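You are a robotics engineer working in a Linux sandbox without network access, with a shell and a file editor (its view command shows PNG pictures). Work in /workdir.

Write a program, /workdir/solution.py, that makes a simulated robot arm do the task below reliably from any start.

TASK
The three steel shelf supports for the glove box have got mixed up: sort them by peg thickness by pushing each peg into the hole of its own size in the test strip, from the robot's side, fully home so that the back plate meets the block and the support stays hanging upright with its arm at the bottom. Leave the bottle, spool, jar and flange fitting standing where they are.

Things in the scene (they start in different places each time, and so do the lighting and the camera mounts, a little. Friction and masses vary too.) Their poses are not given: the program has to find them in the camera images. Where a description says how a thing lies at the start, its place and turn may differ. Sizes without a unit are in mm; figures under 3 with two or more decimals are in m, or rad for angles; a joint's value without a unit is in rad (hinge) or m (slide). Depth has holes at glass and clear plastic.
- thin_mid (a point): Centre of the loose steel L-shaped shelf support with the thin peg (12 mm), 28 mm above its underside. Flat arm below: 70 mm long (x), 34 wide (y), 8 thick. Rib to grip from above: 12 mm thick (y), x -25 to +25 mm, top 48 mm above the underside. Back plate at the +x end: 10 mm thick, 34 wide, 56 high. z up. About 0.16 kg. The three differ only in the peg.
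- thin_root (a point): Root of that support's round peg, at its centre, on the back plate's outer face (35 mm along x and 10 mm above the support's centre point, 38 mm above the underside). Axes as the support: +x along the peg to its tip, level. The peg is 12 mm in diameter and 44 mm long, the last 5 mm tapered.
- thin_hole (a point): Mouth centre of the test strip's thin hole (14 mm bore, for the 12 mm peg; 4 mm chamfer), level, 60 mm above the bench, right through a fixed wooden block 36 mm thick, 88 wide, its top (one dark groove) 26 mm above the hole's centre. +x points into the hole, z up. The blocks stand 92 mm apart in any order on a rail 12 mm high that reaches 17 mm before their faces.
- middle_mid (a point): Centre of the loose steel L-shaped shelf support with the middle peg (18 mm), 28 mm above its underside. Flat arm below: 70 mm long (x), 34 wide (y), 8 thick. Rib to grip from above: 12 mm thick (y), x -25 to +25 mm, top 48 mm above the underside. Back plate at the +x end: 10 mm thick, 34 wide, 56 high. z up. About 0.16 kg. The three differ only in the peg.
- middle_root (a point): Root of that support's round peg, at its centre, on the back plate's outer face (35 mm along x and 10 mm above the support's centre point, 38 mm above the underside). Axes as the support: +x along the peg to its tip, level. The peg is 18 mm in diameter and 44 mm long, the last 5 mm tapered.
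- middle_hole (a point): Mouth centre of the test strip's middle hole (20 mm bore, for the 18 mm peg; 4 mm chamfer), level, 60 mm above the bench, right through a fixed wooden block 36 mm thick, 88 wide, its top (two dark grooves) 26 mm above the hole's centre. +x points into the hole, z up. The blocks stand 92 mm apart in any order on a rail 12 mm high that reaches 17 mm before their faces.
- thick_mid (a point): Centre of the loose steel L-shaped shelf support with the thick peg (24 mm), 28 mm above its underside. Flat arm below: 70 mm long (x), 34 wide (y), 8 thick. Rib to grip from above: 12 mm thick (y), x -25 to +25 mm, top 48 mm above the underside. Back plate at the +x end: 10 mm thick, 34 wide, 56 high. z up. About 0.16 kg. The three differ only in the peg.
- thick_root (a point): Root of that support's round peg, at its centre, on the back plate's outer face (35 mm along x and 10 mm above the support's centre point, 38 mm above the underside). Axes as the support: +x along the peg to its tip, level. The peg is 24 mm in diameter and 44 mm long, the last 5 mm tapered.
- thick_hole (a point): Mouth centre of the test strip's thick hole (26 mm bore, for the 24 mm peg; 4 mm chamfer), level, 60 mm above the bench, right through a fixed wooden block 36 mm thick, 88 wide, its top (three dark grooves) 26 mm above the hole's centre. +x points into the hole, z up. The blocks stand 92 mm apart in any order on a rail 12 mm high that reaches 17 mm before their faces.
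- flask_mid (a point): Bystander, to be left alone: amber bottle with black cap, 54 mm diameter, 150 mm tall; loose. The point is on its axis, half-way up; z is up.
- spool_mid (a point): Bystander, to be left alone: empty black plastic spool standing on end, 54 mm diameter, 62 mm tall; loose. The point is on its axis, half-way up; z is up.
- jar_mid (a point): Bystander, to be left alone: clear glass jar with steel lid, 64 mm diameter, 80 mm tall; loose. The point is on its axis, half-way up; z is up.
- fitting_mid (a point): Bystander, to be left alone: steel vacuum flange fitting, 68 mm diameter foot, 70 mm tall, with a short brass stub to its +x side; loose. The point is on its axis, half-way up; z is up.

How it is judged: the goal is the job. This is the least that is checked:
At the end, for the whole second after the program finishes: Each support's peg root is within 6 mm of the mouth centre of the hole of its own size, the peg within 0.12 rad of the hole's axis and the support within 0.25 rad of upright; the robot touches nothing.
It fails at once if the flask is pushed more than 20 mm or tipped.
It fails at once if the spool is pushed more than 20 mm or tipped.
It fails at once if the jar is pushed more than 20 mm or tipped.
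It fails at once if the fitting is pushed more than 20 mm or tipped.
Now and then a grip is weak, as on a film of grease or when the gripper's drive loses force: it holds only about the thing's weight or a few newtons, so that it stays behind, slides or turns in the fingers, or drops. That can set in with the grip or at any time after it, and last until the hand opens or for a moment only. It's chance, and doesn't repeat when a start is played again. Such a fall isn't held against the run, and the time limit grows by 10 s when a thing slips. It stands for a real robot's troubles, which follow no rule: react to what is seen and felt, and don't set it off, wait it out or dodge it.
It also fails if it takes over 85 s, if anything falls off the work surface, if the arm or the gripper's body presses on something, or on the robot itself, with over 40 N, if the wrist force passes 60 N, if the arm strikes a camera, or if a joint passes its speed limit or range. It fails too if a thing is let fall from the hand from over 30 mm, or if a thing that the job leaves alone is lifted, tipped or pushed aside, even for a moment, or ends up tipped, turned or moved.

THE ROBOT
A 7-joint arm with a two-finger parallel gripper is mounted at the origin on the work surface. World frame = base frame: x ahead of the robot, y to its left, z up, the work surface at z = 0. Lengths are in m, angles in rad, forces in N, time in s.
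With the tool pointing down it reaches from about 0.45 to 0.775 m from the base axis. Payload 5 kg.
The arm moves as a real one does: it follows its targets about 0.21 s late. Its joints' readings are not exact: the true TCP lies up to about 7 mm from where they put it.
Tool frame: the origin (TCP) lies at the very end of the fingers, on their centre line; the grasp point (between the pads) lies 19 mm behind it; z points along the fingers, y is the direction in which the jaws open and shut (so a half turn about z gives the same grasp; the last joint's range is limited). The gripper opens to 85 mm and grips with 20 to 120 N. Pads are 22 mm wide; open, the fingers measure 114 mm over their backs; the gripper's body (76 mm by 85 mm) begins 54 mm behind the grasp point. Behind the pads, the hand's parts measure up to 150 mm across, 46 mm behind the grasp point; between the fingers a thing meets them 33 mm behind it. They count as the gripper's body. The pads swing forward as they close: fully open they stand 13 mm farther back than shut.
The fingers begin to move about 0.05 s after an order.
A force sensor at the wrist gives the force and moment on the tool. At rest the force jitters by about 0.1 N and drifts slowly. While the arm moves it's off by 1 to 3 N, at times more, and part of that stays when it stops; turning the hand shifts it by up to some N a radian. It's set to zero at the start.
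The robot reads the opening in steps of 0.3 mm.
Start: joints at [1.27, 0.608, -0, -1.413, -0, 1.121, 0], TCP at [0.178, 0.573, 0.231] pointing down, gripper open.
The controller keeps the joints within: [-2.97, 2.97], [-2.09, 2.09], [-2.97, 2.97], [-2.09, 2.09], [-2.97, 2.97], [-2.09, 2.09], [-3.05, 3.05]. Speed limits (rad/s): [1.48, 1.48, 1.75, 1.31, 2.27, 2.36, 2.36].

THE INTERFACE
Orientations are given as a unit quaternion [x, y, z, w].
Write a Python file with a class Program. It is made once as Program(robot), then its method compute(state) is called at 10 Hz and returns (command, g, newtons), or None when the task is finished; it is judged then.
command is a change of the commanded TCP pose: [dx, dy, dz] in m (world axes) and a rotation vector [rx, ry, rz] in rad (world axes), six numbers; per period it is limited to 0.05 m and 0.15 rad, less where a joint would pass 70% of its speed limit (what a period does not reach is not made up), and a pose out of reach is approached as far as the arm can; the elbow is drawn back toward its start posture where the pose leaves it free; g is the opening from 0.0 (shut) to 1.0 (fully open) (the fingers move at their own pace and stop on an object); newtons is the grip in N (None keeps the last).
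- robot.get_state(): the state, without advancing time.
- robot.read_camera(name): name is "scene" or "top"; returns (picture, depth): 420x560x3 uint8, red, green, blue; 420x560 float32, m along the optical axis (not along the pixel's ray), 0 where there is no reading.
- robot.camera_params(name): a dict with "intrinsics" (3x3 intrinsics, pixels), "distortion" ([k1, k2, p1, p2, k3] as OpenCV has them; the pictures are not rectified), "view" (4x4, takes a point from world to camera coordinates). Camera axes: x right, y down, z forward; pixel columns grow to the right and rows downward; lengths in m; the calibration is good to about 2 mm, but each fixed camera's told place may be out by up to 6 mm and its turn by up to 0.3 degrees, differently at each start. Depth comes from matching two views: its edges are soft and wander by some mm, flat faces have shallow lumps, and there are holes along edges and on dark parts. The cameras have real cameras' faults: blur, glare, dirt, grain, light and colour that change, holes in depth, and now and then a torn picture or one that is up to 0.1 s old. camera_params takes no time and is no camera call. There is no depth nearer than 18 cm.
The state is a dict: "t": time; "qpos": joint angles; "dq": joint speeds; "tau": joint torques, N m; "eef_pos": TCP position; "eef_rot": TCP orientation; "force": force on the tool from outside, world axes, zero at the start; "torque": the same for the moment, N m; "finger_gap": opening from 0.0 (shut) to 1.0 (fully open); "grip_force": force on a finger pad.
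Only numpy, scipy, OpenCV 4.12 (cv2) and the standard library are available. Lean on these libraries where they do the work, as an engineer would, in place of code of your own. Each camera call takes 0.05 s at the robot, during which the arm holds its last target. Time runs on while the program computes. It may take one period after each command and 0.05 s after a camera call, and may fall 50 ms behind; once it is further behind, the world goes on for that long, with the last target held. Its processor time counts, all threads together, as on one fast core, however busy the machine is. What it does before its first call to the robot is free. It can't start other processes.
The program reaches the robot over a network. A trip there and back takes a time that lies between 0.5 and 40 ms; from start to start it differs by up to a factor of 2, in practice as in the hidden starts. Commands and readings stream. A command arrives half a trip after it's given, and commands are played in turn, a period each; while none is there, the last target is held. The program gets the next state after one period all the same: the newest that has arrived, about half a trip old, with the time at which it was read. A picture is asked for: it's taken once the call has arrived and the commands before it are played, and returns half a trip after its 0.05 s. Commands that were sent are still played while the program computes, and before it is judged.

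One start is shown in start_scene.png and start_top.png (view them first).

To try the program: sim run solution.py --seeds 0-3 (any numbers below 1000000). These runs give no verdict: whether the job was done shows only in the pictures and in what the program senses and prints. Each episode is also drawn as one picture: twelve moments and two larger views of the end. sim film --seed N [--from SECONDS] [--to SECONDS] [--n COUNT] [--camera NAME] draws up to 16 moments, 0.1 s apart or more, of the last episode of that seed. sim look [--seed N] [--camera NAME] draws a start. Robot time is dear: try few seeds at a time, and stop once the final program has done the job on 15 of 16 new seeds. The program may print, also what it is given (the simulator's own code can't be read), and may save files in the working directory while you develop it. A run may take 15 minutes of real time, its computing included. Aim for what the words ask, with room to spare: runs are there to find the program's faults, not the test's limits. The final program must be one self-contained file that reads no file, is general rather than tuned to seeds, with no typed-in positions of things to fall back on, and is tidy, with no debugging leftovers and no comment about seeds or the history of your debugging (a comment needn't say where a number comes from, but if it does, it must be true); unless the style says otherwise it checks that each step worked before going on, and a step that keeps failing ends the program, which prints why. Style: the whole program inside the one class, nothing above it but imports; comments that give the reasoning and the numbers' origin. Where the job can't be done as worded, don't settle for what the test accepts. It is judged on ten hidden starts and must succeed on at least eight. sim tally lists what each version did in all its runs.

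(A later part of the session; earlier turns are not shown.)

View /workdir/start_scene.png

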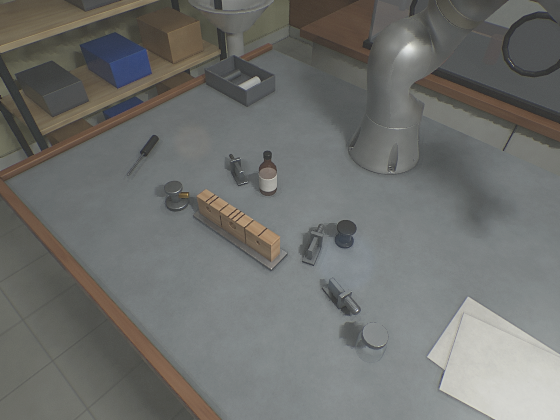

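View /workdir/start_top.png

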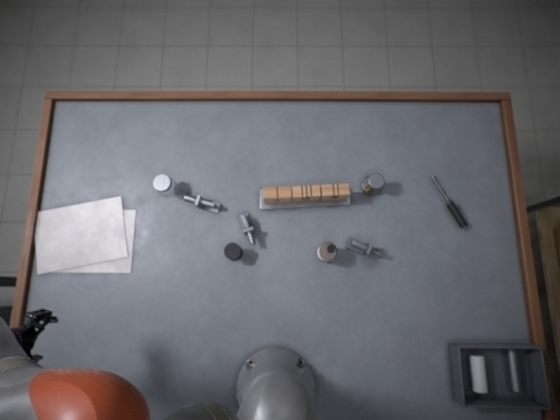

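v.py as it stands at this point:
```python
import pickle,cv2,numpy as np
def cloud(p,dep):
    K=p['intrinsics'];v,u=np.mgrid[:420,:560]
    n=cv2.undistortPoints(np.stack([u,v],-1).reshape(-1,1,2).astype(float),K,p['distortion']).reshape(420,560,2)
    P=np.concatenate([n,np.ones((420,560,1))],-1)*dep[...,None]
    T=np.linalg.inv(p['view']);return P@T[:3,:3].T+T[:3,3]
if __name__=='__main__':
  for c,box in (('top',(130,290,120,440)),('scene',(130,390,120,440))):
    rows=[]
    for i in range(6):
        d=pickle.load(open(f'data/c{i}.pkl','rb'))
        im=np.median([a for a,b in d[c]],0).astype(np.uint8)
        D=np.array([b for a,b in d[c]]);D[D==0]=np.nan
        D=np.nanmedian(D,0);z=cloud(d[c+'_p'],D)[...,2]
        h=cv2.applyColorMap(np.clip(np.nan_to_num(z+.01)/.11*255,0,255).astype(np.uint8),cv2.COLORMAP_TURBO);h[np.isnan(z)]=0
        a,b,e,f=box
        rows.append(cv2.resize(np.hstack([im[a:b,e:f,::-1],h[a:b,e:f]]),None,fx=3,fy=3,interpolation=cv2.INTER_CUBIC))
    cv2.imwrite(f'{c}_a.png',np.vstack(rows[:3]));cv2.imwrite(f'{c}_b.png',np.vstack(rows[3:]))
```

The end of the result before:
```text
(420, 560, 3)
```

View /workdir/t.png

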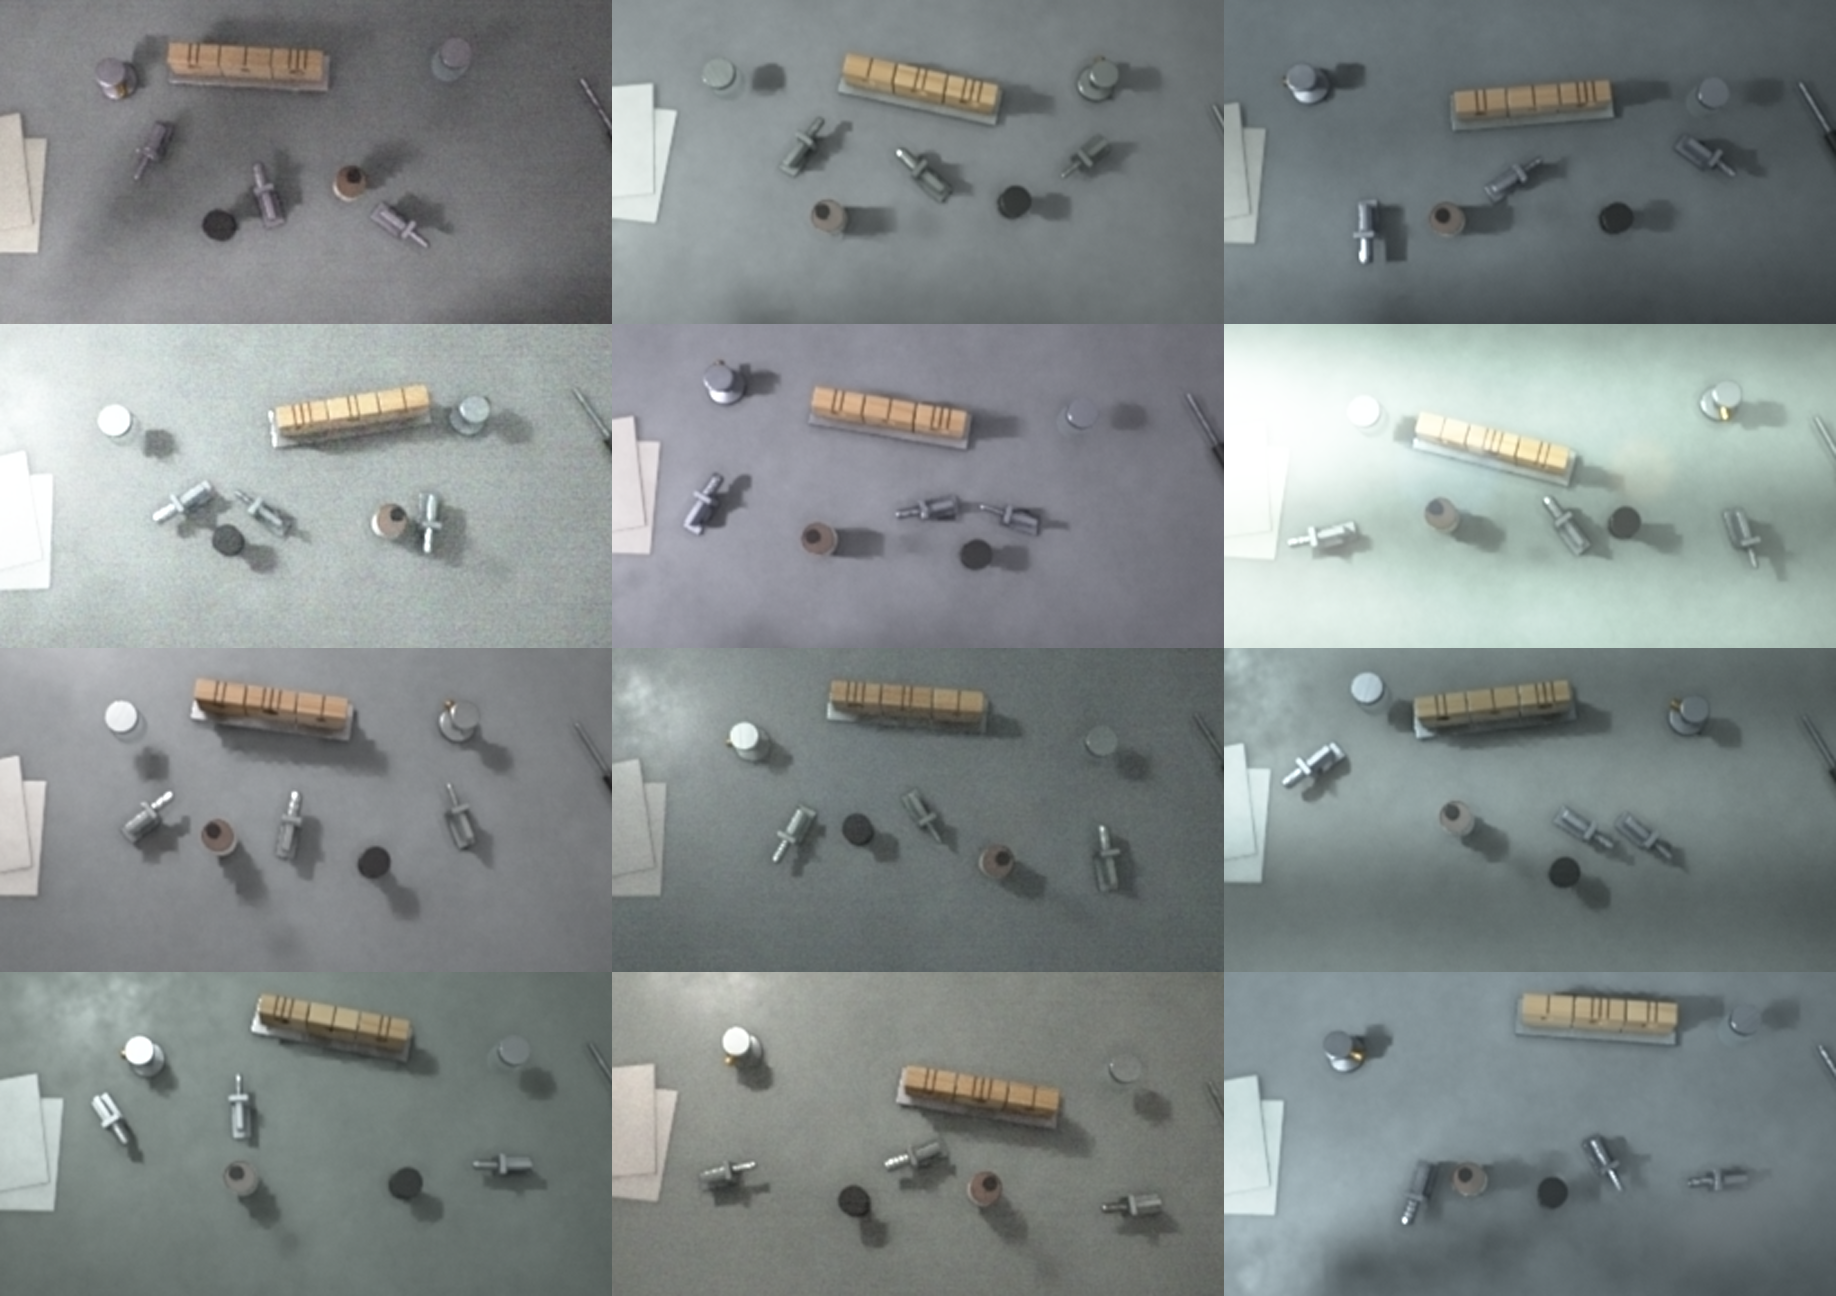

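```bash
cd /workdir; cat > p_head.py <<'E'
import itertools
from types import SimpleNamespace

import cv2
import numpy as np
from scipy import ndimage
from scipy.optimize import least_squares, linear_sum_assignment
from scipy.spatial.transform import Rotation


class Program:
    """Sorts three shelf supports into the holes of the test strip.

    The cameras find everything to a few mm; the last few mm, which the cameras and the
    joint readings cannot give, are felt with the wrist sensor.  The job is written as one
    generator that yields a command per period.  Poses are 4x4 matrices; units m, rad, N, s.
    """

    # Parts, from the task's description.  Boxes are (low corner, high corner).
    NAMES = ("thin", "middle", "thick")
    PEG_RADIUS = (0.006, 0.009, 0.012)
    ROOT = np.array([0.035, 0.0, 0.010])
    PEG_LENGTH = 0.044
    SUPPORT_BOXES = np.array([[[-35, -17, -28], [35, 17, -20]],      # arm
                              [[-25, -6, -20], [25, 6, 20]],         # rib
                              [[25, -17, -28], [35, 17, 28]]]) / 1e3  # back plate
    # The strip's frame lies on the bench under the mouth of the centre block's hole.
    BLOCK_PITCH, BLOCK_TOP, HOLE_HEIGHT = 0.092, 0.086, 0.060
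    STRIP_BOXES = np.array([[[0, -136, 0], [36, 136, 86]], [[-17, -142, 0], [53, 142, 12]]]) / 1e3
    # Bystanders: height and radius of the top face seen from above, then the upright cylinders
    # (radius, top) that enclose the thing.  What the task does not give is read off the pictures.
    BYSTANDERS = {"bottle": (0.150, 0.013, ((0.027, 0.105), (0.022, 0.118), (0.014, 0.150))),
                  "jar": (0.080, 0.032, ((0.033, 0.080),)),
                  "fitting": (0.070, 0.027, ((0.044, 0.055), (0.030, 0.070))),
                  "spool": (0.062, 0.027, ((0.027, 0.062),))}

    # Maps seen from above cover the arm's reach ahead of it, in cells a little under a pixel.
    CELL = 0.0025
    MAP_X, MAP_Y = np.arange(0.30, 0.85, CELL), np.arange(-0.56, 0.56, CELL)
    DEPTH_BLUR = 1.0   # pixels: the softness of depth edges that fits the pictures best

E
cat > p_vision.py <<'E'
    # ------------------------------------------------------------------ geometry

    @staticmethod
    def pose(position=(0, 0, 0), yaw=0.0, pitch=0.0, roll=0.0):
        T = np.eye(4)
        T[:3, :3] = Rotation.from_euler("ZYX", [yaw, pitch, roll]).as_matrix()
        T[:3, 3] = position
        return T

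    @staticmethod
    def to_world(T, points):
        return points @ T[:3, :3].T + T[:3, 3]

    @staticmethod
    def to_local(T, points):
        return (points - T[:3, 3]) @ T[:3, :3]

    @staticmethod
    def heading(T):
        return np.arctan2(T[1, 0], T[0, 0])

    @staticmethod
    def wrap(angle):
        return (angle + np.pi) % (2 * np.pi) - np.pi

    def support_solid(self, T, size):
        """A support as (pose, boxes), its peg boxed in."""
        r = self.PEG_RADIUS[size]
        peg = [self.ROOT - [0, r, r], self.ROOT + [self.PEG_LENGTH, r, r]]
        return T, np.concatenate([self.SUPPORT_BOXES, [peg]])

    def distance(self, points, solids=(), cylinders=()):
        """Distance from each point to the nearest solid or upright cylinder; negative inside."""
        nearest = np.full(points.shape[:-1], np.inf)
        for T, boxes in solids:
            x, y, z = np.moveaxis(self.to_local(T, points), -1, 0)
            for low, high in boxes:
                a, b, c = (np.maximum(low[i] - v, v - high[i]) for i, v in enumerate((x, y, z)))
                out = np.sqrt(np.maximum(a, 0) ** 2 + np.maximum(b, 0) ** 2 + np.maximum(c, 0) ** 2)
                nearest = np.minimum(nearest, out + np.minimum(np.maximum(np.maximum(a, b), c), 0))
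        for x, y, radius, top in cylinders:
            a = np.sqrt((points[..., 0] - x) ** 2 + (points[..., 1] - y) ** 2) - radius
            b = points[..., 2] - top
            out = np.sqrt(np.maximum(a, 0) ** 2 + np.maximum(b, 0) ** 2)
            nearest = np.minimum(nearest, out + np.minimum(np.maximum(a, b), 0))
        return nearest

    # ------------------------------------------------------------------ cameras

    def make_camera(self, name):
        params = self.robot.camera_params(name)
        K, distortion = np.array(params["intrinsics"]), np.array(params["distortion"], float)
        pixels = np.mgrid[:420, :560][::-1].reshape(2, -1).T.astype(float)
        flat = cv2.undistortPoints(pixels[:, None], K, distortion).reshape(420, 560, 2)
        return SimpleNamespace(name=name, K=K, distortion=distortion, T=np.linalg.inv(params["view"]),
                               rays=np.dstack([flat, np.ones((420, 560))]).astype(np.float32))

    def capture(self, cam, frames):
        """Average a few frames: grain and edge wander differ from one to the next.  Readings far
        from their pixel's median are left out, which disposes of torn frames."""
        shots = [self.robot.read_camera(cam.name) for _ in range(frames)]
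        cam.pictures = [picture for picture, _ in shots]
        depths = np.array([depth for _, depth in shots])
        count = (depths > 0).sum(0)
        median = np.take_along_axis(np.sort(depths, 0), (frames - 1 - count // 2)[None], 0)[0]
        good = (depths > 0) & (np.abs(depths - median) < 0.03)
        cam.depth = (depths * good).sum(0) / np.maximum(good.sum(0), 1).astype(np.float32)
        cam.valid = good.sum(0) >= (frames + 1) // 2
        self.update_cloud(cam)

    def update_cloud(self, cam):
        cam.cloud = self.to_world(cam.T.astype(np.float32), cam.rays * cam.depth[..., None])

    def level(self, cam):
        """The bench is the plane z = 0: that corrects the camera's told tilt and height."""
        points = cam.cloud[::3, ::3][cam.valid[::3, ::3]].astype(float)
        points = points[np.all(np.abs(points - [0.52, 0, 0]) < [0.3, 0.45, 0.025], axis=1)]
        A = np.c_[points[:, :2], np.ones(len(points))]
        keep = np.ones(len(points), bool)
        for _ in range(5):
            plane = np.linalg.lstsq(A[keep], points[keep, 2], rcond=None)[0]
            error = points[:, 2] - A @ plane
            keep = np.abs(error) < 2.5 * error[keep].std()
        cam.T[2, 3] -= plane @ [cam.T[0, 3], cam.T[1, 3], 1]
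        cam.T[:3, :3] = Rotation.from_rotvec([-plane[1], plane[0], 0]).as_matrix() @ cam.T[:3, :3]
        self.update_cloud(cam)

    def project(self, cam, points):
        local = self.to_local(cam.T, points)
        flat = local[..., :2] / local[..., 2:]
        k1, k2, _, _, k3 = cam.distortion
        r2 = (flat ** 2).sum(-1, keepdims=True)
        flat = flat * (1 + r2 * (k1 + r2 * (k2 + r2 * k3)))
        return (flat * cam.K[[0, 1], [0, 1]] + cam.K[:2, 2]).astype(np.float32)

    def sample(self, cam, image, points):
        return cv2.remap(image.astype(np.float32), self.project(cam, points), None, cv2.INTER_LINEAR)

    def height_map(self, cam, level):
        """Measured heights on the map's grid, free of parallax for surfaces at the given level."""
        grid = np.stack(np.meshgrid(self.MAP_X, self.MAP_Y, [level], indexing="ij"), -1)[:, :, 0]
        return self.sample(cam, np.where(cam.valid, cam.cloud[..., 2], 0), grid)

    def cast(self, origin, rays, boxes, peg_radius=None):
        """Depth at which each ray (3 x N, in the solid's frame) meets the boxes or the peg."""
        origin, inverse = origin.astype(np.float32), 1 / (rays + np.float32(1e-9))
        depth = np.full(rays.shape[1], np.inf, np.float32)
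        for low, high in boxes.astype(np.float32):
            a, b = (low - origin)[:, None] * inverse, (high - origin)[:, None] * inverse
            enter, leave = np.minimum(a, b).max(0), np.maximum(a, b).min(0)
            depth = np.where(enter < leave, np.minimum(depth, enter), depth)
        if peg_radius is not None:
            x, y, z = (origin - self.ROOT).tolist()
            square = rays[1] ** 2 + rays[2] ** 2 + 1e-9
            middle = -(y * rays[1] + z * rays[2]) / square
            half = (float(peg_radius) ** 2 - (y * rays[2] - z * rays[1]) ** 2 / square) / square
            # The tapered tip looks about 1 mm shorter than it is.
            a, b = -x * inverse[0], (self.PEG_LENGTH - 0.001 - x) * inverse[0]
            enter = np.maximum(middle - np.sqrt(np.abs(half)), np.minimum(a, b))
            leave = np.minimum(middle + np.sqrt(np.abs(half)), np.maximum(a, b))
            depth = np.where((half > 0) & (enter < leave), np.minimum(depth, enter), depth)
        return depth

    def make_patch(self, cam, solid, behind=(), ignore=None):
        """The part of a picture around a solid, with 2x2 rays a pixel, ready for comparing with
        the model.  The bench and the solids `behind` are drawn in; pixels for which `ignore`
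        holds are left out, along with those that their soft edges spill into."""
        T, boxes = solid
        bounds = zip(boxes[:, 0].min(0) - 0.015, boxes[:, 1].max(0) + 0.015)
        corners = self.project(cam, self.to_world(T, np.array(list(itertools.product(*bounds)))))
        u0, v0 = np.clip(corners.min(0), 0, [556, 416]).astype(int)
        u1, v1 = np.clip(corners.max(0), [u0 + 4, v0 + 4], [560, 420]).astype(int)
        window = np.s_[v0:v1, u0:u1]
        use = cam.valid[window].copy()
        if ignore:
            use &= ~ndimage.binary_dilation(ignore(cam.cloud[window]) & use, iterations=2)
        rays = cv2.resize(cam.rays[window], None, fx=2, fy=2).reshape(-1, 3)
        rays = np.ascontiguousarray(cam.T[:3, :3].astype(np.float32) @ rays.T)
        patch = SimpleNamespace(origin=cam.T[:3, 3], rays=rays, use=use, depth=cam.depth[window][use],
                                background=-float(cam.T[2, 3]) / rays[2])
        for other in behind:
            patch.background = self.draw(patch, *other)
        return patch

    def draw(self, patch, T, boxes, peg_radius=None):
        rays = T[:3, :3].T.astype(np.float32) @ patch.rays
        return np.minimum(patch.background, self.cast(self.to_local(T, patch.origin), rays, boxes, peg_radius))

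    def misfit(self, patches, T, boxes, peg_radius=None):
        """Drawn less measured depth, blurred as the camera blurs it.  Errors beyond 10 mm are
        compressed, so that something the model lacks cannot drag the fit far."""
        errors = []
        for patch in patches:
            rows, columns = patch.use.shape
            fine = self.draw(patch, T, boxes, peg_radius).reshape(2 * rows, 2 * columns)
            drawn = cv2.resize(fine, (columns, rows), interpolation=cv2.INTER_AREA)
            errors.append(cv2.GaussianBlur(drawn, (0, 0), self.DEPTH_BLUR)[patch.use] - patch.depth)
        return np.arcsinh(np.concatenate(errors).astype(float) / 0.01)

    @staticmethod
    def fit(residual, steps, rounds=8):
        """Least squares from zero.  A drawing changes in jumps, so slopes are taken over `steps`."""
        def slopes(p):
            return np.array([(residual(p + d) - residual(p - d)) / (2 * d.sum()) for d in np.diag(steps)]).T
        result = least_squares(residual, np.zeros(len(steps)), slopes, x_scale=10 * np.array(steps),
                               max_nfev=rounds, ftol=2e-3)
        return result.x, result.cost

    # ------------------------------------------------------------------ finding things

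    def find_strip(self):
        """Fit the strip in each camera.  The cameras' told places err independently, so both
        are moved to agree on the mean of the two fits."""
        heights = self.height_map(self.top, self.BLOCK_TOP)
        tops = ndimage.binary_opening(np.abs(heights - self.BLOCK_TOP) < 0.012, iterations=2)
        # A band 36 mm by 272 mm, facing the robot, collects the most of what is as high as the blocks.
        u, v = np.meshgrid(*[np.arange(-60, 61) * self.CELL] * 2, indexing="ij")
        best = (0, None)
        for yaw in np.arange(-0.8, 0.81, 0.05):
            across, along = np.abs(u * np.cos(yaw) + v * np.sin(yaw)), np.abs(v * np.cos(yaw) - u * np.sin(yaw))
            band = ((across < 0.018) & (along < 0.136)).astype(np.float32)
            score = cv2.filter2D(tops.astype(np.float32), -1, band / band.sum(), borderType=cv2.BORDER_CONSTANT)
            i, j = np.unravel_index(score.argmax(), score.shape)
            if score[i, j] > best[0]:
                best = (score[i, j], self.pose([self.MAP_X[i], self.MAP_Y[j], 0], yaw) @ self.pose([-0.018, 0, 0]))
        if best[0] < 0.45:
            raise RuntimeError("the test strip is not to be seen")
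        fits, grooves = [], 0
        for cam in self.cameras:
            patch = self.make_patch(cam, (best[1], self.STRIP_BOXES))
            p, _ = self.fit(lambda p: self.misfit([patch], best[1] @ self.pose([*p[:2], 0], p[2]), self.STRIP_BOXES),
                            [0.001, 0.001, 0.01])
            T = best[1] @ self.pose([*p[:2], 0], p[2])
            scores, shifts = self.read_grooves(cam, T)
            grooves = grooves + scores
            fits.append((T, shifts))
        order = max(itertools.permutations(range(3)), key=lambda o: grooves[self.order_index(o)])
        fits = [T @ self.pose([0, shifts[self.order_index(order)], 0]) for T, shifts in fits]
        self.strip = self.pose(np.mean([T[:3, 3] for T in fits], 0), np.mean([self.heading(T) for T in fits]))
        for cam, T in zip(self.cameras, fits):
            cam.T = self.strip @ np.linalg.inv(T) @ cam.T
            self.update_cloud(cam)
        self.holes = [self.strip @ self.pose([0, (order.index(size) - 1) * self.BLOCK_PITCH, self.HOLE_HEIGHT])
                      for size in range(3)]
        self.note("strip", fits=fits, grooves=grooves, order=order)

    @staticmethod
    def order_index(order):
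        return list(itertools.permutations(range(3))).index(tuple(order))

    def read_grooves(self, cam, T):
        """For each order of the blocks: how well its dark lines (grooves, and the gaps between
        blocks) match the brightness along the strip's top, and at what shift along the strip."""
        along = np.arange(-0.125, 0.125, 0.0005)
        grid = np.stack(np.meshgrid(np.linspace(0.009, 0.027, 7), along, [self.BLOCK_TOP], indexing="ij"), -1)
        points = self.to_world(T, grid[:, :, 0])
        profile = np.median([self.sample(cam, picture.mean(2), points).mean(0) for picture in cam.pictures], 0)
        darkness = 1 - profile / np.maximum(ndimage.grey_closing(profile, 40), 1)
        shifts = np.arange(-0.005, 0.005, 0.00025)
        scores = []
        for order in itertools.permutations(range(3)):
            lines = [-self.BLOCK_PITCH / 2, self.BLOCK_PITCH / 2]
            for slot, size in enumerate(order):
                lines += list((slot - 1) * self.BLOCK_PITCH + (np.arange(size + 1) - size / 2) * self.GROOVE_PITCH)
            scores.append([np.interp(np.add(lines, shift), along, darkness).mean() for shift in shifts])
        self.note("profile", along=along, darkness=darkness)
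        return np.max(scores, 1), shifts[np.argmax(scores, 1)]

    def find_bystanders(self):
        """Each shows the top camera a disc at its own height.  The tallest is taken first, and
        what is explained is struck out."""
        self.cylinders = []
        for name, (height, radius, shape) in self.BYSTANDERS.items():
            heights = self.height_map(self.top, height)
            cells = np.argwhere(np.abs(heights - height) < 0.008)
            points = np.c_[self.MAP_X[cells[:, 0]], self.MAP_Y[cells[:, 1]], np.full(len(cells), height)]
            cells = cells[self.distance(points, [(self.strip, self.STRIP_BOXES)], self.cylinders) > 0.006]
            face = np.zeros_like(heights)
            face[tuple(cells.T)] = 1
            # A disc, less the ring around it: the hand or a wider face scores nothing.
            reach = np.hypot(*np.mgrid[-20:21, -20:21]) * self.CELL
            disc, ring = reach < radius - 0.002, np.abs(reach - radius - 0.008) < 0.003
            score = (cv2.filter2D(face, -1, disc / disc.sum())
                     - cv2.filter2D(np.float32(heights > height - 0.008), -1, ring / ring.sum()))
            i, j = np.unravel_index(score.argmax(), score.shape)
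            if score[i, j] < 0.3:
                raise RuntimeError(f"the {name} is not to be seen")
            cells = cells[np.hypot(*(cells - [i, j]).T) * self.CELL < radius + 0.004]
            x, y = self.MAP_X[cells[:, 0]].mean(), self.MAP_Y[cells[:, 1]].mean()
            self.cylinders += [(x, y, *part) for part in shape]
            self.note("bystander", name=name, x=x, y=y, score=score[i, j])

    def make_templates(self):
        """Height maps of a support in each way it can rest, at 32 headings."""
        u, v = np.meshgrid(*[np.arange(-36, 37) * self.CELL] * 2, indexing="ij")
        rays = np.array([u.ravel(), v.ravel(), np.full(u.size, -10.0)]) / 10
        templates = {}
        for way, (pitch, roll) in self.WAYS_TO_REST.items():
            templates[way] = []
            for yaw in np.arange(32) * np.pi / 16:
                T = self.resting(self.pose(yaw=yaw, pitch=pitch, roll=roll))
                depth = self.cast(self.to_local(T, np.array([0, 0, 10.0])), T[:3, :3].T @ rays,
                                  self.SUPPORT_BOXES, self.PEG_RADIUS[1])
                heights = np.maximum(10 - depth, 0).reshape(u.shape).astype(np.float32)
                templates[way].append((T, cv2.GaussianBlur(heights, (0, 0), 1.5)))
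        return templates

    def resting(self, T):
        """The pose raised or lowered until the support's body touches the bench."""
        corners = np.array([c for box in self.SUPPORT_BOXES for c in itertools.product(*box.T)])
        return self.pose([0, 0, -self.to_world(T, corners)[:, 2].min()]) @ T

    def find_supports(self, sizes, ways):
        """Find the loose supports of the given sizes: roughly by template in the top view, then
        by fitting pose and peg radius in both views.  Returns {size: (pose, way it rests)}."""
        fixed = [(self.strip, self.STRIP_BOXES)] + [self.support_solid(self.home(s), s) for s in self.hung]
        top = SimpleNamespace(**vars(self.top))
        rough = []
        for _ in sizes:
            taken = fixed + [self.support_solid(T, 2) for T, _ in rough]
            high = top.valid & (top.cloud[..., 2] > 0.006)
            points = top.cloud[high]
            high[high] = (self.distance(points, taken, self.cylinders) < 0.007) | (points[:, 2] > 0.075)
            top.valid = top.valid & ~ndimage.binary_dilation(high)
            heights = self.height_map(top, 0.035)
            best = (0.0, None, None)
            for way in ways:
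                for T, template in self.templates[way]:
                    # By how much the support explains the heights better than a bare bench does.
                    gain = 2 * cv2.filter2D(heights, -1, template) - (template ** 2).sum()
                    i, j = np.unravel_index(gain.argmax(), gain.shape)
                    if gain[i, j] > best[0]:
                        best = (gain[i, j], self.pose([self.MAP_X[i], self.MAP_Y[j], 0]) @ T, way)
            self.note("rough", gain=best[0], way=best[2])
            if best[0] < 0.03:
                raise RuntimeError("a support is not to be seen")
            rough.append(best[1:])
        found = []
        for k, (T, way) in enumerate(rough):
            others = fixed + [self.support_solid(other, 2) for other, _ in rough[:k] + rough[k + 1:]]
            found.append(self.refine_support(T, way, ways, others))
        radii = np.subtract.outer([f.radius for f in found], [self.PEG_RADIUS[s] for s in sizes])
        return {sizes[j]: found[i] for i, j in zip(*linear_sum_assignment(radii ** 2))}

    def refine_support(self, T, way, ways, others):
        """From above a support looks much the same end for end, so both ends are tried."""
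        def foreign(points):
            return (points[..., 2] > 0.09) | ((self.distance(points, others, self.cylinders) < 0.004)
                                              & (points[..., 2] > 0.006))
        patches = [self.make_patch(cam, self.support_solid(T, 2), ignore=foreign) for cam in self.cameras]
        # Tip to tail it spans x = -35 to 79 mm; what stands high, -25 to 79.
        centre = self.to_world(T, np.array([0.027, 0, 0]))
        turned = self.pose(centre, np.pi) @ self.pose(-centre) @ T
        results = []
        for start in (T, turned):
            def placed(p):
                return self.pose(centre + [*p[:2], 0], p[2]) @ self.pose(-centre) @ start
            p, cost = self.fit(lambda p: self.misfit(patches, placed(p), self.SUPPORT_BOXES, 0.009 + p[3]),
                               [0.001, 0.001, 0.03, 0.0007], rounds=6)
            results.append(SimpleNamespace(T=placed(p), way=way, radius=0.009 + p[3], cost=cost))
        self.note("refined", results=results, n=sum(len(p.depth) for p in patches))
        return min(results, key=lambda r: r.cost)

    def home(self, size):
        return self.holes[size] @ self.pose(-self.ROOT)
E
cat > tv.py <<'E'
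import pickle,time,sys,numpy as np,cv2
cv2.setNumThreads(1)
np.set_printoptions(precision=2,suppress=True,linewidth=200)
exec(open('p_head.py').read()+open('p_vision.py').read())
class R:
    def __init__(s,d): s.d=d;s.i=0
    def camera_params(s,n): return s.d[n+'_p']
    def read_camera(s,n): s.i+=1; return s.d[n][s.i%8]
Program.GROOVE_PITCH=0.012
Program.WAYS_TO_REST={'upright':(0,0)}
Program.DEPTH_BLUR=float(sys.argv[1])
prof=[]
def note(s,k,**v):
    if k=='strip': print(' strip',[(T[:2,3]*1e3,round(s.heading(T),4)) for T in v['fits']],v['grooves'],v['order'])
    elif k=='profile': prof.append(v['darkness'])
    elif k=='refined': print('  ',[(r.T[:2,3]*1e3,'%.2f r%.1f c%.0f'%(s.heading(r.T),r.radius*1e3,r.cost)) for r in v['results']],v['n'])
    elif k=='bystander': print('  %s %.3f %.3f %.2f'%tuple(v.values()),end='')
    else: print('  g%.2f'%v['gain'],end='')
Program.note=note
for i in range(6):
    p=Program();p.robot=R(pickle.load(open(f'data/c{i}.pkl','rb')));p.hung=[]
    p.templates=p.make_templates()
    t=[time.process_time()]
    p.cameras=[p.make_camera(n) for n in('top','scene')];p.top=p.cameras[0];t.append(time.process_time())
    for c in p.cameras:p.capture(c,6);p.level(c)
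    t.append(time.process_time())
    p.find_strip();t.append(time.process_time());p.find_bystanders();t.append(time.process_time())
    f=p.find_supports([0,1,2],['upright']);t.append(time.process_time());print(i,np.diff(t))
im=np.full((1200,1500),255,np.uint8)
for k,d in enumerate(prof): cv2.polylines(im,[np.c_[np.arange(500)*3,k*100+95-d*150].astype(np.int32)],False,0)
for x in range(30,1500,60): im[::4,x]=128
cv2.imwrite('t.png',im)
E
export OPENBLAS_NUM_THREADS=1; python3 tv.py 1.0; python3 tv.py 1.3 | grep -A3 rough -e ' c[0-9]' 2>/dev/null| head -0; for b in 0.7 1.3; do python3 tv.py $b | grep ' c[0-9]' | head -6; done
```

View /workdir/t.png

```text
 strip [(array([675.44,  86.84]), np.float64(-0.2036)), (array([668.05,  84.88]), np.float64(-0.2013))] [0.42 0.3  0.69 0.57 0.32 0.32] (1, 0, 2)
  bottle 0.436 -0.160 0.92  jar 0.614 -0.352 0.73  fitting 0.647 0.331 0.90  spool 0.423 0.102 0.80  g0.67  g0.51  g0.45   [(array([466.96, 430.52]), '-2.36 r11.9 c250'), (array([426.35, 391.46]), '0.76 r9.9 c547')] 6452
   [(array([ 548.96, -260.13]), '-2.67 r8.3 c169'), (array([ 499.7 , -285.29]), '0.49 r10.5 c419')] 4539
   [(array([525.22, -51.19]), '-0.83 r5.7 c156'), (array([562.45, -90.51]), '2.34 r9.2 c706')] 4327
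0 [0.07 0.1  0.4  0.11 1.06]
 strip [(array([610.54,  87.45]), np.float64(0.1768)), (array([613.07,  81.43]), np.float64(0.1818))] [0.36 0.72 0.33 0.44 0.6  0.33] (0, 2, 1)
  bottle 0.376 0.128 0.84  jar 0.606 -0.276 0.74  fitting 0.636 0.364 0.92  spool 0.470 -0.175 0.81  g0.65  g0.57  g0.38   [(array([478.45, 124.83]), '-0.26 r12.0 c247'), (array([534.5 , 109.53]), '2.88 r11.0 c514')] 4199
   [(array([ 540.57, -376.49]), '0.31 r9.1 c201'), (array([ 593.84, -358.75]), '-2.83 r10.1 c396')] 4203
   [(array([586.1 , 331.45]), '2.61 r10.3 c518'), (array([536.94, 360.49]), '-0.57 r6.5 c161')] 5788
1 [0.07 0.1  0.41 0.11 1.07]
 strip [(array([656.91, -93.48]), np.float64(-0.1678)), (array([651.05, -94.24]), np.float64(-0.1622))] [0.31 0.54 0.36 0.28 0.66 0.4 ] (2, 0, 1)
  bottle 0.417 0.154 0.93  jar 0.684 -0.331 0.74  fitting 0.690 0.385 0.88  spool 0.408 -0.176 0.83  g0.62  g0.57  g0.44   [(array([420.7,   4.5]), '-0.07 r12.6 c155'), (array([476.37,  -0.11]), '3.06 r10.1 c462')] 4040
   [(array([ 481.03, -204.82]), '1.36 r8.2 c179'), (array([ 493.08, -149.21]), '-1.79 r10.2 c359')] 3588
   [(array([609.96, 279.47]), '1.34 r5.8 c188'), (array([621.53, 333.48]), '-1.79 r8.9 c656')] 6158
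2 [0.06 0.1  0.38 0.11 1.03]
 strip [(array([585.55, -22.29]), np.float64(0.0303)), (array([581.68, -23.26]), np.float64(0.0359))] [0.51 0.3  0.27 0.35 0.38 0.63] (2, 1, 0)
  bottle 0.388 0.129 0.90  jar 0.683 -0.315 0.78  fitting 0.635 0.369 0.86  spool 0.456 -0.163 0.91  g0.66  g0.53  g0.50   [(array([424.01, -86.08]), '0.23 r11.9 c207'), (array([480.21, -74.1 ]), '-2.93 r9.6 c436')] 3622
   [(array([ 574.05, -355.74]), '-1.57 r5.7 c169'), (array([ 574.08, -409.84]), '1.57 r9.9 c542')] 3674
   [(array([519.18, 398.81]), '-2.26 r8.0 c171'), (array([482.91, 356.5 ]), '0.85 r10.0 c533')] 6053
3 [0.07 0.1  0.39 0.12 1.02]
 strip [(array([633.1 ,   5.54]), np.float64(-0.1798)), (array([632.48,   6.9 ]), np.float64(-0.1722))] [0.3  0.59 0.28 0.38 0.48 0.26] (0, 2, 1)
  bottle 0.470 -0.134 0.92  jar 0.629 0.343 0.70  fitting 0.622 -0.367 0.83  spool 0.436 0.117 0.87  g0.54  g0.51  g0.41   [(array([475.07,  -4.41]), '2.58 r11.7 c200'), (array([427.42,  24.62]), '-0.56 r9.0 c567')] 4793
   [(array([562.86, 275.16]), '-1.32 r8.6 c183'), (array([576.33, 223.17]), '1.83 r10.3 c599')] 5110
   [(array([ 481.78, -334.77]), '-3.02 r5.3 c196'), (array([ 429.36, -343.95]), '0.19 r11.5 c579')] 4029
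4 [0.05 0.1  0.39 0.11 1.01]
 strip [(array([595.63, 124.85]), np.float64(-0.0859)), (array([598.92, 124.55]), np.float64(-0.0812))] [0.42 0.31 0.7  0.59 0.33 0.32] (1, 0, 2)
  bottle 0.376 -0.162 0.92  jar 0.605 -0.323 0.77  fitting 0.657 0.331 0.77  spool 0.468 0.065 0.75  g0.58  g0.52  g0.42   [(array([491.87, 179.86]), '-2.55 r11.7 c200'), (array([443.76, 147.63]), '0.59 r9.2 c425')] 4212
   [(array([ 394.59, -276.09]), '0.65 r8.6 c206'), (array([ 437.96, -243.5 ]), '-2.50 r9.4 c425')] 4016
   [(array([508.29, -68.09]), '0.10 r6.2 c238'), (array([564.09, -61.16]), '-3.01 r10.8 c510')] 3680
5 [0.06 0.09 0.4  0.11 1.  ]
  bottle 0.436 -0.159 0.93  jar 0.614 -0.352 0.73  fitting 0.647 0.331 0.90  spool 0.423 0.103 0.80  g0.67  g0.51  g0.45   [(array([466.99, 430.54]), '-2.36 r11.9 c283'), (array([426.64, 391.75]), '0.76 r9.7 c589')] 6452
   [(array([ 548.89, -260.24]), '-2.68 r8.3 c202'), (array([ 499.69, -285.24]), '0.48 r10.0 c455')] 4488
   [(array([525.29, -51.24]), '-0.83 r5.7 c197'), (array([563.15, -90.67]), '2.35 r9.0 c752')] 4326
  bottle 0.376 0.128 0.84  jar 0.606 -0.276 0.74  fitting 0.636 0.364 0.92  spool 0.470 -0.175 0.81  g0.65  g0.57  g0.38   [(array([478.88, 124.74]), '-0.27 r11.7 c288'), (array([534.73, 109.76]), '2.89 r10.6 c559')] 4201
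   [(array([ 540.74, -376.57]), '0.31 r8.9 c233'), (array([ 593.7 , -358.86]), '-2.83 r10.0 c439')] 4203
   [(array([585.65, 331.19]), '2.61 r10.2 c568'), (array([536.99, 360.5 ]), '-0.57 r6.5 c202')] 5788
  bottle 0.436 -0.159 0.93  jar 0.614 -0.352 0.73  fitting 0.647 0.331 0.90  spool 0.423 0.103 0.80  g0.67  g0.51  g0.45   [(array([467.01, 430.61]), '-2.36 r12.0 c244'), (array([425.96, 390.97]), '0.76 r10.2 c525')] 6452
   [(array([ 548.84, -259.71]), '-2.67 r8.5 c168'), (array([ 499.88, -285.38]), '0.49 r10.8 c395')] 4539
   [(array([525.28, -51.13]), '-0.83 r5.9 c157'), (array([562.55, -90.21]), '2.34 r9.5 c678')] 4326
  bottle 0.376 0.128 0.84  jar 0.607 -0.276 0.74  fitting 0.636 0.364 0.92  spool 0.470 -0.175 0.81  g0.65  g0.57  g0.38   [(array([478.49, 124.81]), '-0.26 r12.0 c237'), (array([534.61, 109.64]), '2.88 r11.2 c492')] 4199
   [(array([ 540.26, -376.48]), '0.31 r9.3 c198'), (array([ 593.05, -358.87]), '-2.83 r10.0 c376')] 4203
   [(array([585.88, 331.61]), '2.61 r10.5 c491'), (array([537.11, 360.44]), '-0.57 r6.4 c153')] 5787
Exception ignored on flushing sys.stdout:
BrokenPipeError: [Errno 32] Broken pipe
```

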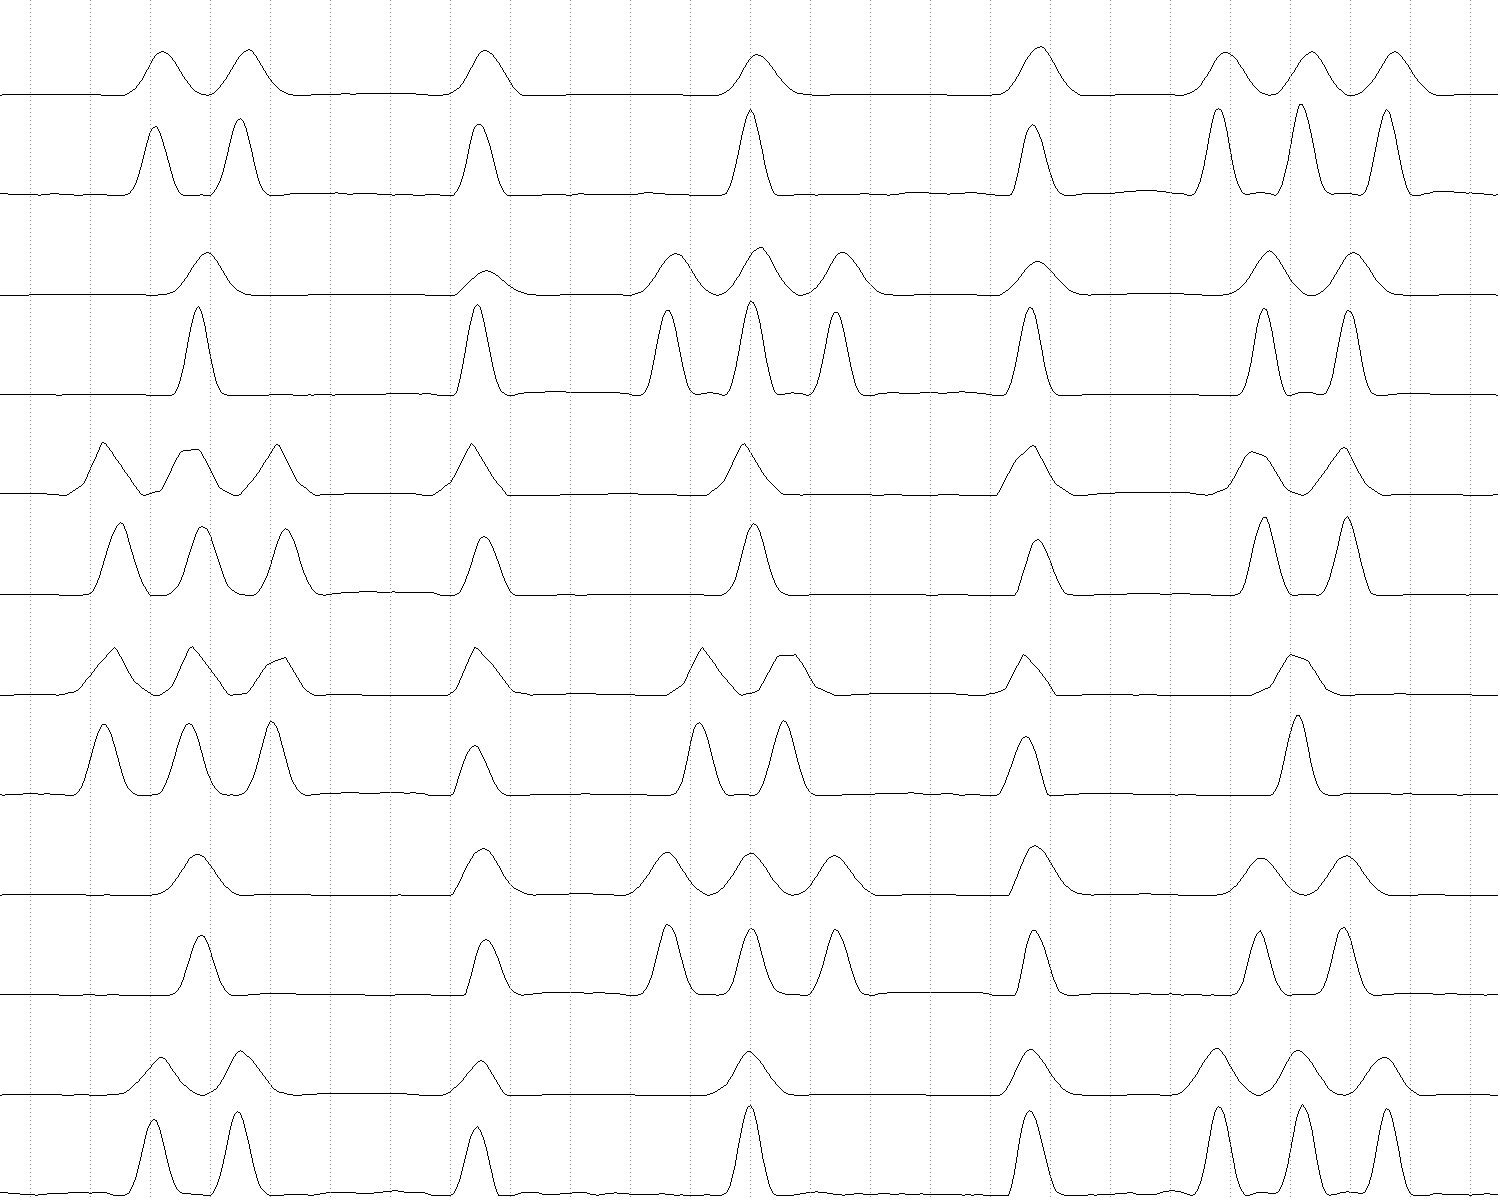

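```bash
cd /workdir; sed -i 's/DEPTH_BLUR = 1.0 /DEPTH_BLUR = 1.2 /' p_head.py; cat >> p_head.py <<'E'
    GROOVE_PITCH = 0.014   # read off the pictures
    # (pitch, roll) of a support at rest; on its back it lies on the plate's top and the rib's end.
    WAYS_TO_REST = {"upright": (0.0, 0.0), "left side": (0.0, -np.pi / 2), "right side": (0.0, np.pi / 2),
                    "back": (-np.arctan2(8, 50), np.pi)}

    # The hand's place is [x, y, z, yaw, pitch, roll], the angles counted from pointing straight down.
    DOWN = np.diag([1.0, -1.0, -1.0, 1.0])
    # Most a period may change each of the six, keeping the joints under 70 % of their limits.
    STEP = np.array([0.032, 0.032, 0.026, 0.125, 0.08, 0.08])
    PICK_GAP = 0.036   # 12 mm to either side of the rib: the arm's 7 mm and the cameras' error
    RIB, GRIP = 0.012, 100.0
    MARGIN = 0.018     # kept from everything in passing

E
cat > p_motion.py <<'E'

    # ------------------------------------------------------------------ planning

    def hand_pose(self, place):
        return self.pose(place[:3], *place[3:]) @ self.DOWN

    def hand_place(self, T):
        return np.r_[T[:3, 3], Rotation.from_matrix((T @ self.DOWN)[:3, :3]).as_euler("ZYX")]

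    @staticmethod
    def hand_spheres(gap):
        """The hand as spheres (x, y, z, radius) in the tool frame.  The sizes are the task's; the
        outer links, which it does not give, are taken as 134 mm across at any opening."""
        half, back = 500 * gap, 13 * (gap / 0.085) ** 2
        quarter = [(5, half + 7, back + b, 7) for b in (6, 18, 30, 42)]              # pad and finger
        quarter += [(6, half + 24, back + 52, 8), (13, half + 9, back + 46, 7)]      # knuckles
        quarter += [(6, 41 + half / 2, back + 71, 8), (6, 59, back + 90, 8), (6, 48, 104, 9)]  # outer links
        quarter += [(24, 28, 87, 14), (24, 28, 110, 14), (24, 0, 87, 14)]            # body
        spheres = {(i * x, j * y, -b, r) for x, y, b, r in quarter for i in (1, -1) for j in (1, -1)}
        spheres |= {(0, 0, -b, r) for b, r in ((115, 42), (150, 45), (185, 48), (230, 60), (300, 90))}  # wrist
        return np.array(sorted(spheres)) / 1e3

    def support_spheres(self, size, T):
        """Spheres along the outline of a support that stands at T."""
        r = self.PEG_RADIUS[size] * 1e3
        spheres = [(x, y, -24, 4) for x in (-32, -11, 11, 32) for y in (-14, 0, 14)]
        spheres += [(30, y, z, 5) for y in (-13, 13) for z in (0, 24)] + [(-20, 0, z, 6) for z in (-2, 15)]
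        spheres += [(x, 0, 10, r) for x in (45, 58, 80 - r)]
        spheres = np.array(spheres) / 1e3
        return np.c_[self.to_world(T, spheres[:, :3]), spheres[:, 3]]

    def obstacles(self, without=None):
        """The strip and the supports, as solids."""
        poses = {size: found.T for size, found in self.loose.items()} | {s: self.home(s) for s in self.hung}
        return [(self.strip, self.STRIP_BOXES)] + [self.support_solid(T, s) for s, T in poses.items() if s != without]

    def clearance(self, places, spheres, solids, cylinders=None):
        """For each place of the hand, the least distance from its spheres to an obstacle."""
        places = np.atleast_2d(places)
        turns = Rotation.from_euler("ZYX", places[:, 3:]).as_matrix() @ self.DOWN[:3, :3]
        centres = spheres[:, :3] @ turns.transpose(0, 2, 1) + places[:, None, :3]
        cylinders = self.cylinders if cylinders is None else cylinders
        return (self.distance(centres, solids, cylinders) - spheres[:, 3]).min(1)

    def last_joint(self, place):
        """The last joint's angle at a place (not wrapped), or None if the arm cannot get there.
        The lengths (shoulder height 0.36, upper arm 0.42, forearm 0.40, wrist to TCP 0.30) are
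        those of a KUKA iiwa 14 and agree with the start pose given."""
        T = self.hand_pose(place)
        wrist = T[:3, 3] - 0.30 * T[:3, 2] - [0, 0, 0.36]
        span = np.linalg.norm(wrist)
        if not 0.425 < span < 0.80:
            return None
        base = np.arctan2(wrist[1], wrist[0])
        forearm = np.arccos(wrist[2] / span) + np.arccos((span ** 2 + 0.40 ** 2 - 0.42 ** 2) / (2 * span * 0.40))
        _, bend, last = Rotation.from_matrix(self.pose(yaw=base, pitch=forearm)[:3, :3].T @ T[:3, :3]).as_euler("ZYZ")
        if not 0.2 < bend < 2.0:
            return None
        return base - place[3] + self.wrap(last - np.pi - base + place[3])

    def reachable(self, T, limit=2.98):
        """The place that gives the hand pose T with the last joint in range, or None."""
        place = self.hand_place(T)
        last = self.last_joint(place)
        if last is None or abs(self.wrap(last)) > limit:
            return None
        place[3] += last - self.wrap(last)
        return place

    def route(self, goal, spheres, solids, heights):
        """Waypoints to the goal: straight up, across (round a corner if need be), straight down.
        The lowest of the heights that has a clear way is taken, and there the quickest way."""
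        start = self.place
        for height in heights:
            first, last = start.copy(), goal.copy()
            first[2] = last[2] = max(height, start[2], goal[2])
            ends = self.clearance([first, last], spheres, solids)
            if ends.min() < 0.010 and height != heights[-1]:
                continue
            ways = [[first, last]]
            for dx, dy, turned in itertools.product((-0.1, -0.05, 0, 0.05, 0.1), (-0.12, -0.06, 0, 0.06, 0.12), (0, 0.5, 1)):
                corner = np.r_[(first[:3] + last[:3]) / 2 + [dx, dy, 0], first[3:] + turned * (last[3:] - first[3:])]
                ways.append([first, corner, last])
            for way in sorted(ways, key=lambda w: (len(w), self.periods(w).sum())):
                places = self.interpolate(way, 0.4)
                # Near the ends, the way may be as tight as the ends themselves are.
                travelled = np.arange(len(places)) * 0.003
                needed = np.minimum(self.MARGIN, np.minimum(ends[0] + travelled, ends[1] + travelled[::-1]) - 0.003)
                if (all((self.clearance(places[k], spheres, solids) >= needed[k]).all() for k in (np.s_[3::6], np.s_[:]))
                        and all(self.last_joint(place) is not None for place in places[::8])):
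                    return [[first], way[1:], [goal]]
        raise RuntimeError("there is no clear way for the hand")

    def periods(self, waypoints):
        """How many periods each leg takes at full speed."""
        legs = np.diff(waypoints, axis=0) / self.STEP
        return np.maximum(np.linalg.norm(legs[:, :3], axis=1), np.linalg.norm(legs[:, 3:], axis=1))

    def interpolate(self, waypoints, pace):
        clock = np.r_[0, np.cumsum(self.periods(waypoints) + 1e-9)]
        ticks = np.linspace(0, clock[-1], int(np.ceil(clock[-1] / pace)) + 1)
        return np.array([np.interp(ticks, clock, column) for column in np.transpose(waypoints)]).T

    # ------------------------------------------------------------------ moving

    def step(self, place=None):
        """One period: command a place (or stay), and take in the new state."""
        place = self.place if place is None else np.array(place)
        turn = Rotation.from_matrix(self.hand_pose(place)[:3, :3] @ self.hand_pose(self.place)[:3, :3].T)
        command = np.r_[place[:3] - self.place[:3], turn.as_rotvec()]
        self.place = place
        yield command, self.gap / 0.085, self.GRIP

    def wait(self, periods):
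        for _ in range(periods):
            yield from self.step()

    def move(self, waypoints, pace=1.0):
        """Follow waypoints, the speed ramped up and down over three periods."""
        places = self.interpolate([self.place, *waypoints], pace)
        if np.abs(places - self.place).max() > 1e-5:
            for place in ndimage.uniform_filter1d(np.r_[places, places[-1:]], 3, axis=0, mode="nearest"):
                yield from self.step(place)

    def settle(self):
        """Wait for the arm to catch up with its target."""
        for _ in range(10):
            yield from self.step()
            if np.abs(self.state["dq"]).max() < 0.02:
                break

    def travel(self, goal, spheres, solids, heights):
        for leg in self.route(goal, spheres, solids, heights):
            yield from self.move(leg)
E
cat > p_exp.py <<'E'

    def __init__(self, robot):
        self.robot=robot; self.templates=self.make_templates(); self.job=self.run(); self.gap=0.085
        self.hung=[];self.loose={}
    def compute(self,state):
        self.state=state
        return next(self.job,None)
    def run(self):
        self.cameras=self.top,self.scene=[self.make_camera(n) for n in('top','scene')]
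        for c in self.cameras:self.capture(c,6);self.level(c)
        self.find_strip();self.find_bystanders();self.loose=self.find_supports([0,1,2],['upright'])
        T=np.eye(4);T[:3,:3]=Rotation.from_quat(self.state['eef_rot']).as_matrix();T[:3,3]=self.state['eef_pos']
        self.place=self.hand_place(T)
        print('q7',self.last_joint(self.place))
        G=self.pose([0.002,0,-0.011])@self.DOWN
        self.gap=self.PICK_GAP
        for size in (2,1,0):
            self.note('phase',p='go%d'%size)
            S=self.loose[size].T
            pick=self.reachable(S@G)
            yield from self.travel(pick,self.hand_spheres(self.gap),self.obstacles(size),[0.18])
            yield from self.settle()
            self.note('phase',p='close');self.gap=0
            yield from self.wait(8)
            pre=self.home(size)@self.pose([-0.064,0,0])
            sp=np.r_[self.hand_spheres(self.RIB),self.support_spheres(size,np.linalg.inv(G))]
            self.note('phase',p='carry')
            yield from self.travel(self.reachable(pre@G),sp,self.obstacles(size),[0.039,0.09,0.12,0.19])
            yield from self.settle()
            self.capture(self.scene,4)
            hs=self.hand_spheres(self.RIB);hc=self.to_world(self.hand_pose(self.place),hs[:,:3])
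            def ign(P): return ((np.linalg.norm(P[...,None,:]-hc,axis=-1)-hs[:,3]).min(-1)<0.003)&(self.to_local(pre,P)[...,0]<0.02)|(P[...,2]>0.1)
            patch=self.make_patch(self.scene,self.support_solid(pre,size),self.obstacles(size),ign)
            f=lambda p:pre@self.pose(self.ROOT+p[:3],0,p[3])@self.pose(-self.ROOT)
            p,c=self.fit(lambda p:self.misfit([patch],f(p),self.SUPPORT_BOXES,self.PEG_RADIUS[size]),[.001,.001,.001,.03])
            print('inhand',size,p*1e3,c,len(patch.depth))
            self.note('inhand',size=size,pre=pre,cam=SimpleNamespace(**vars(self.scene)),place=self.place,obst=self.obstacles(size),p=p)
            A=self.holes[size][:3,:3]
            off=np.array([0.014,0,0])-p[:3]
            base=self.place.copy()
            self.note('phase',p='insert',A=A,base=base[:3]-A@p[:3])
            yield from self.move([base+np.r_[A@off,0,0,0]]);yield from self.settle()
            F0=self.state['force'].copy()
            for k in range(110):
                f=A.T@(self.state['force']-F0)
                off+=[0.0009*np.clip(1+f[0]/12,-1,1),*np.clip(f[1:]*3e-5,-.0005,.0005)]
                yield from self.step(base+np.r_[A@off,0,0,0])
                if f[0]<-10 and off[0]+p[0]>0.058:break
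            yield from self.wait(4)
            print(' end',(off+p[:3])*1e3,off*1e3,f)
            self.note('phase',p='open');self.gap=self.PICK_GAP
            yield from self.wait(6)
            del self.loose[size];self.hung.append(size)
            yield from self.move([self.place+[0,0,.1,0,0,0]])
E
cat > p_dev.py <<'E'


import pickle, time, os
np.set_printoptions(precision=3, suppress=True, linewidth=200)
_Base = Program
class Program(_Base):
    def __init__(self, robot):
        self.log=[];self.notes=[];self.fn='data/run_%d_%d.pkl'%(time.time()*1000,os.getpid());print(self.fn)
        _Base.__init__(self,robot)
    def note(self,k,**v): self.notes.append((len(self.log),k,v))
    def compute(self,state):
        try: out=_Base.compute(self,state)
        except Exception:
            import traceback;print(traceback.format_exc());out=None
        self.log.append((state,getattr(self,'place',None),self.gap))
        if out is None: pickle.dump((self.log,self.notes),open(self.fn,'wb'))
        return out
E
cat p_head.py p_vision.py p_motion.py p_exp.py p_dev.py > exp.py; time sim run exp.py --seeds 0,3
```

```text
seed 0: ran (2.93 s, 0.65 s of it while the program computed)
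  peaks (forces smoothed over 0.04 s; joint_speed as a share of its limit): {'wrist_N': 0.03, 'joint_speed': 0.0}
  printed:
    data/run_1799218671189_6244.pkl
    q7 7.1146831499557806e-06
    Traceback (most recent call last):
      File "/workdir/exp.py", line 579, in compute
        try: out=_Base.compute(self,state)
                 ~~~~~~~~~~~~~^^^^^^^^^^^^
      File "/workdir/exp.py", line 520, in compute
        return next(self.job,None)
      File "/workdir/exp.py", line 534, in run
        yield from self.travel(pick,self.hand_spheres(self.gap),self.obstacles(size),[0.18])
      File "/workdir/exp.py", line 512, in travel
        for leg in self.route(goal, spheres, solids, heights):
                   ~~~~~~~~~~^^^^^^^^^^^^^^^^^^^^^^^^^^^^^^^^
      File "/workdir/exp.py", line 454, in route
        first, last = start.copy(), goal.copy()
                                    ^^^^^^^^^
    AttributeError: 'NoneType' object has no attribute 'copy'
seed 3: ran (55.97 s, 0.66 s of it while the program computed)
  peaks (forces smoothed over 0.04 s; joint_speed as a share of its limit): {'wrist_N': 36.19, 'joint_speed': 0.68}
  printed:
    data/run_1799218671194_6245.pkl
    q7 5.232130543708635e-06
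    inhand 2 [-1.467  4.37  -0.136  6.329] 228.07911913194414 2022
     end [67.14  -0.107  0.427] [68.606 -4.476  0.563] [-15.185  -0.013   7.364]
    inhand 1 [-2.531  4.357 -0.009 54.736] 575.2155507202334 2085
     end [65.377 -0.386  0.24 ] [67.908 -4.743  0.249] [-15.966  -0.319   2.535]
    inhand 0 [  3.371   5.747   2.772 -16.701] 254.25407931145813 2196
     end [66.571  1.063  1.272] [63.201 -4.684 -1.5  ] [-11.721   0.034   6.556]
seed 3 drawn, picture: /workdir/pics/film_8_3.png
2 run

real	1m24.424s
user	0m0.029s
sys	0m0.000s
```

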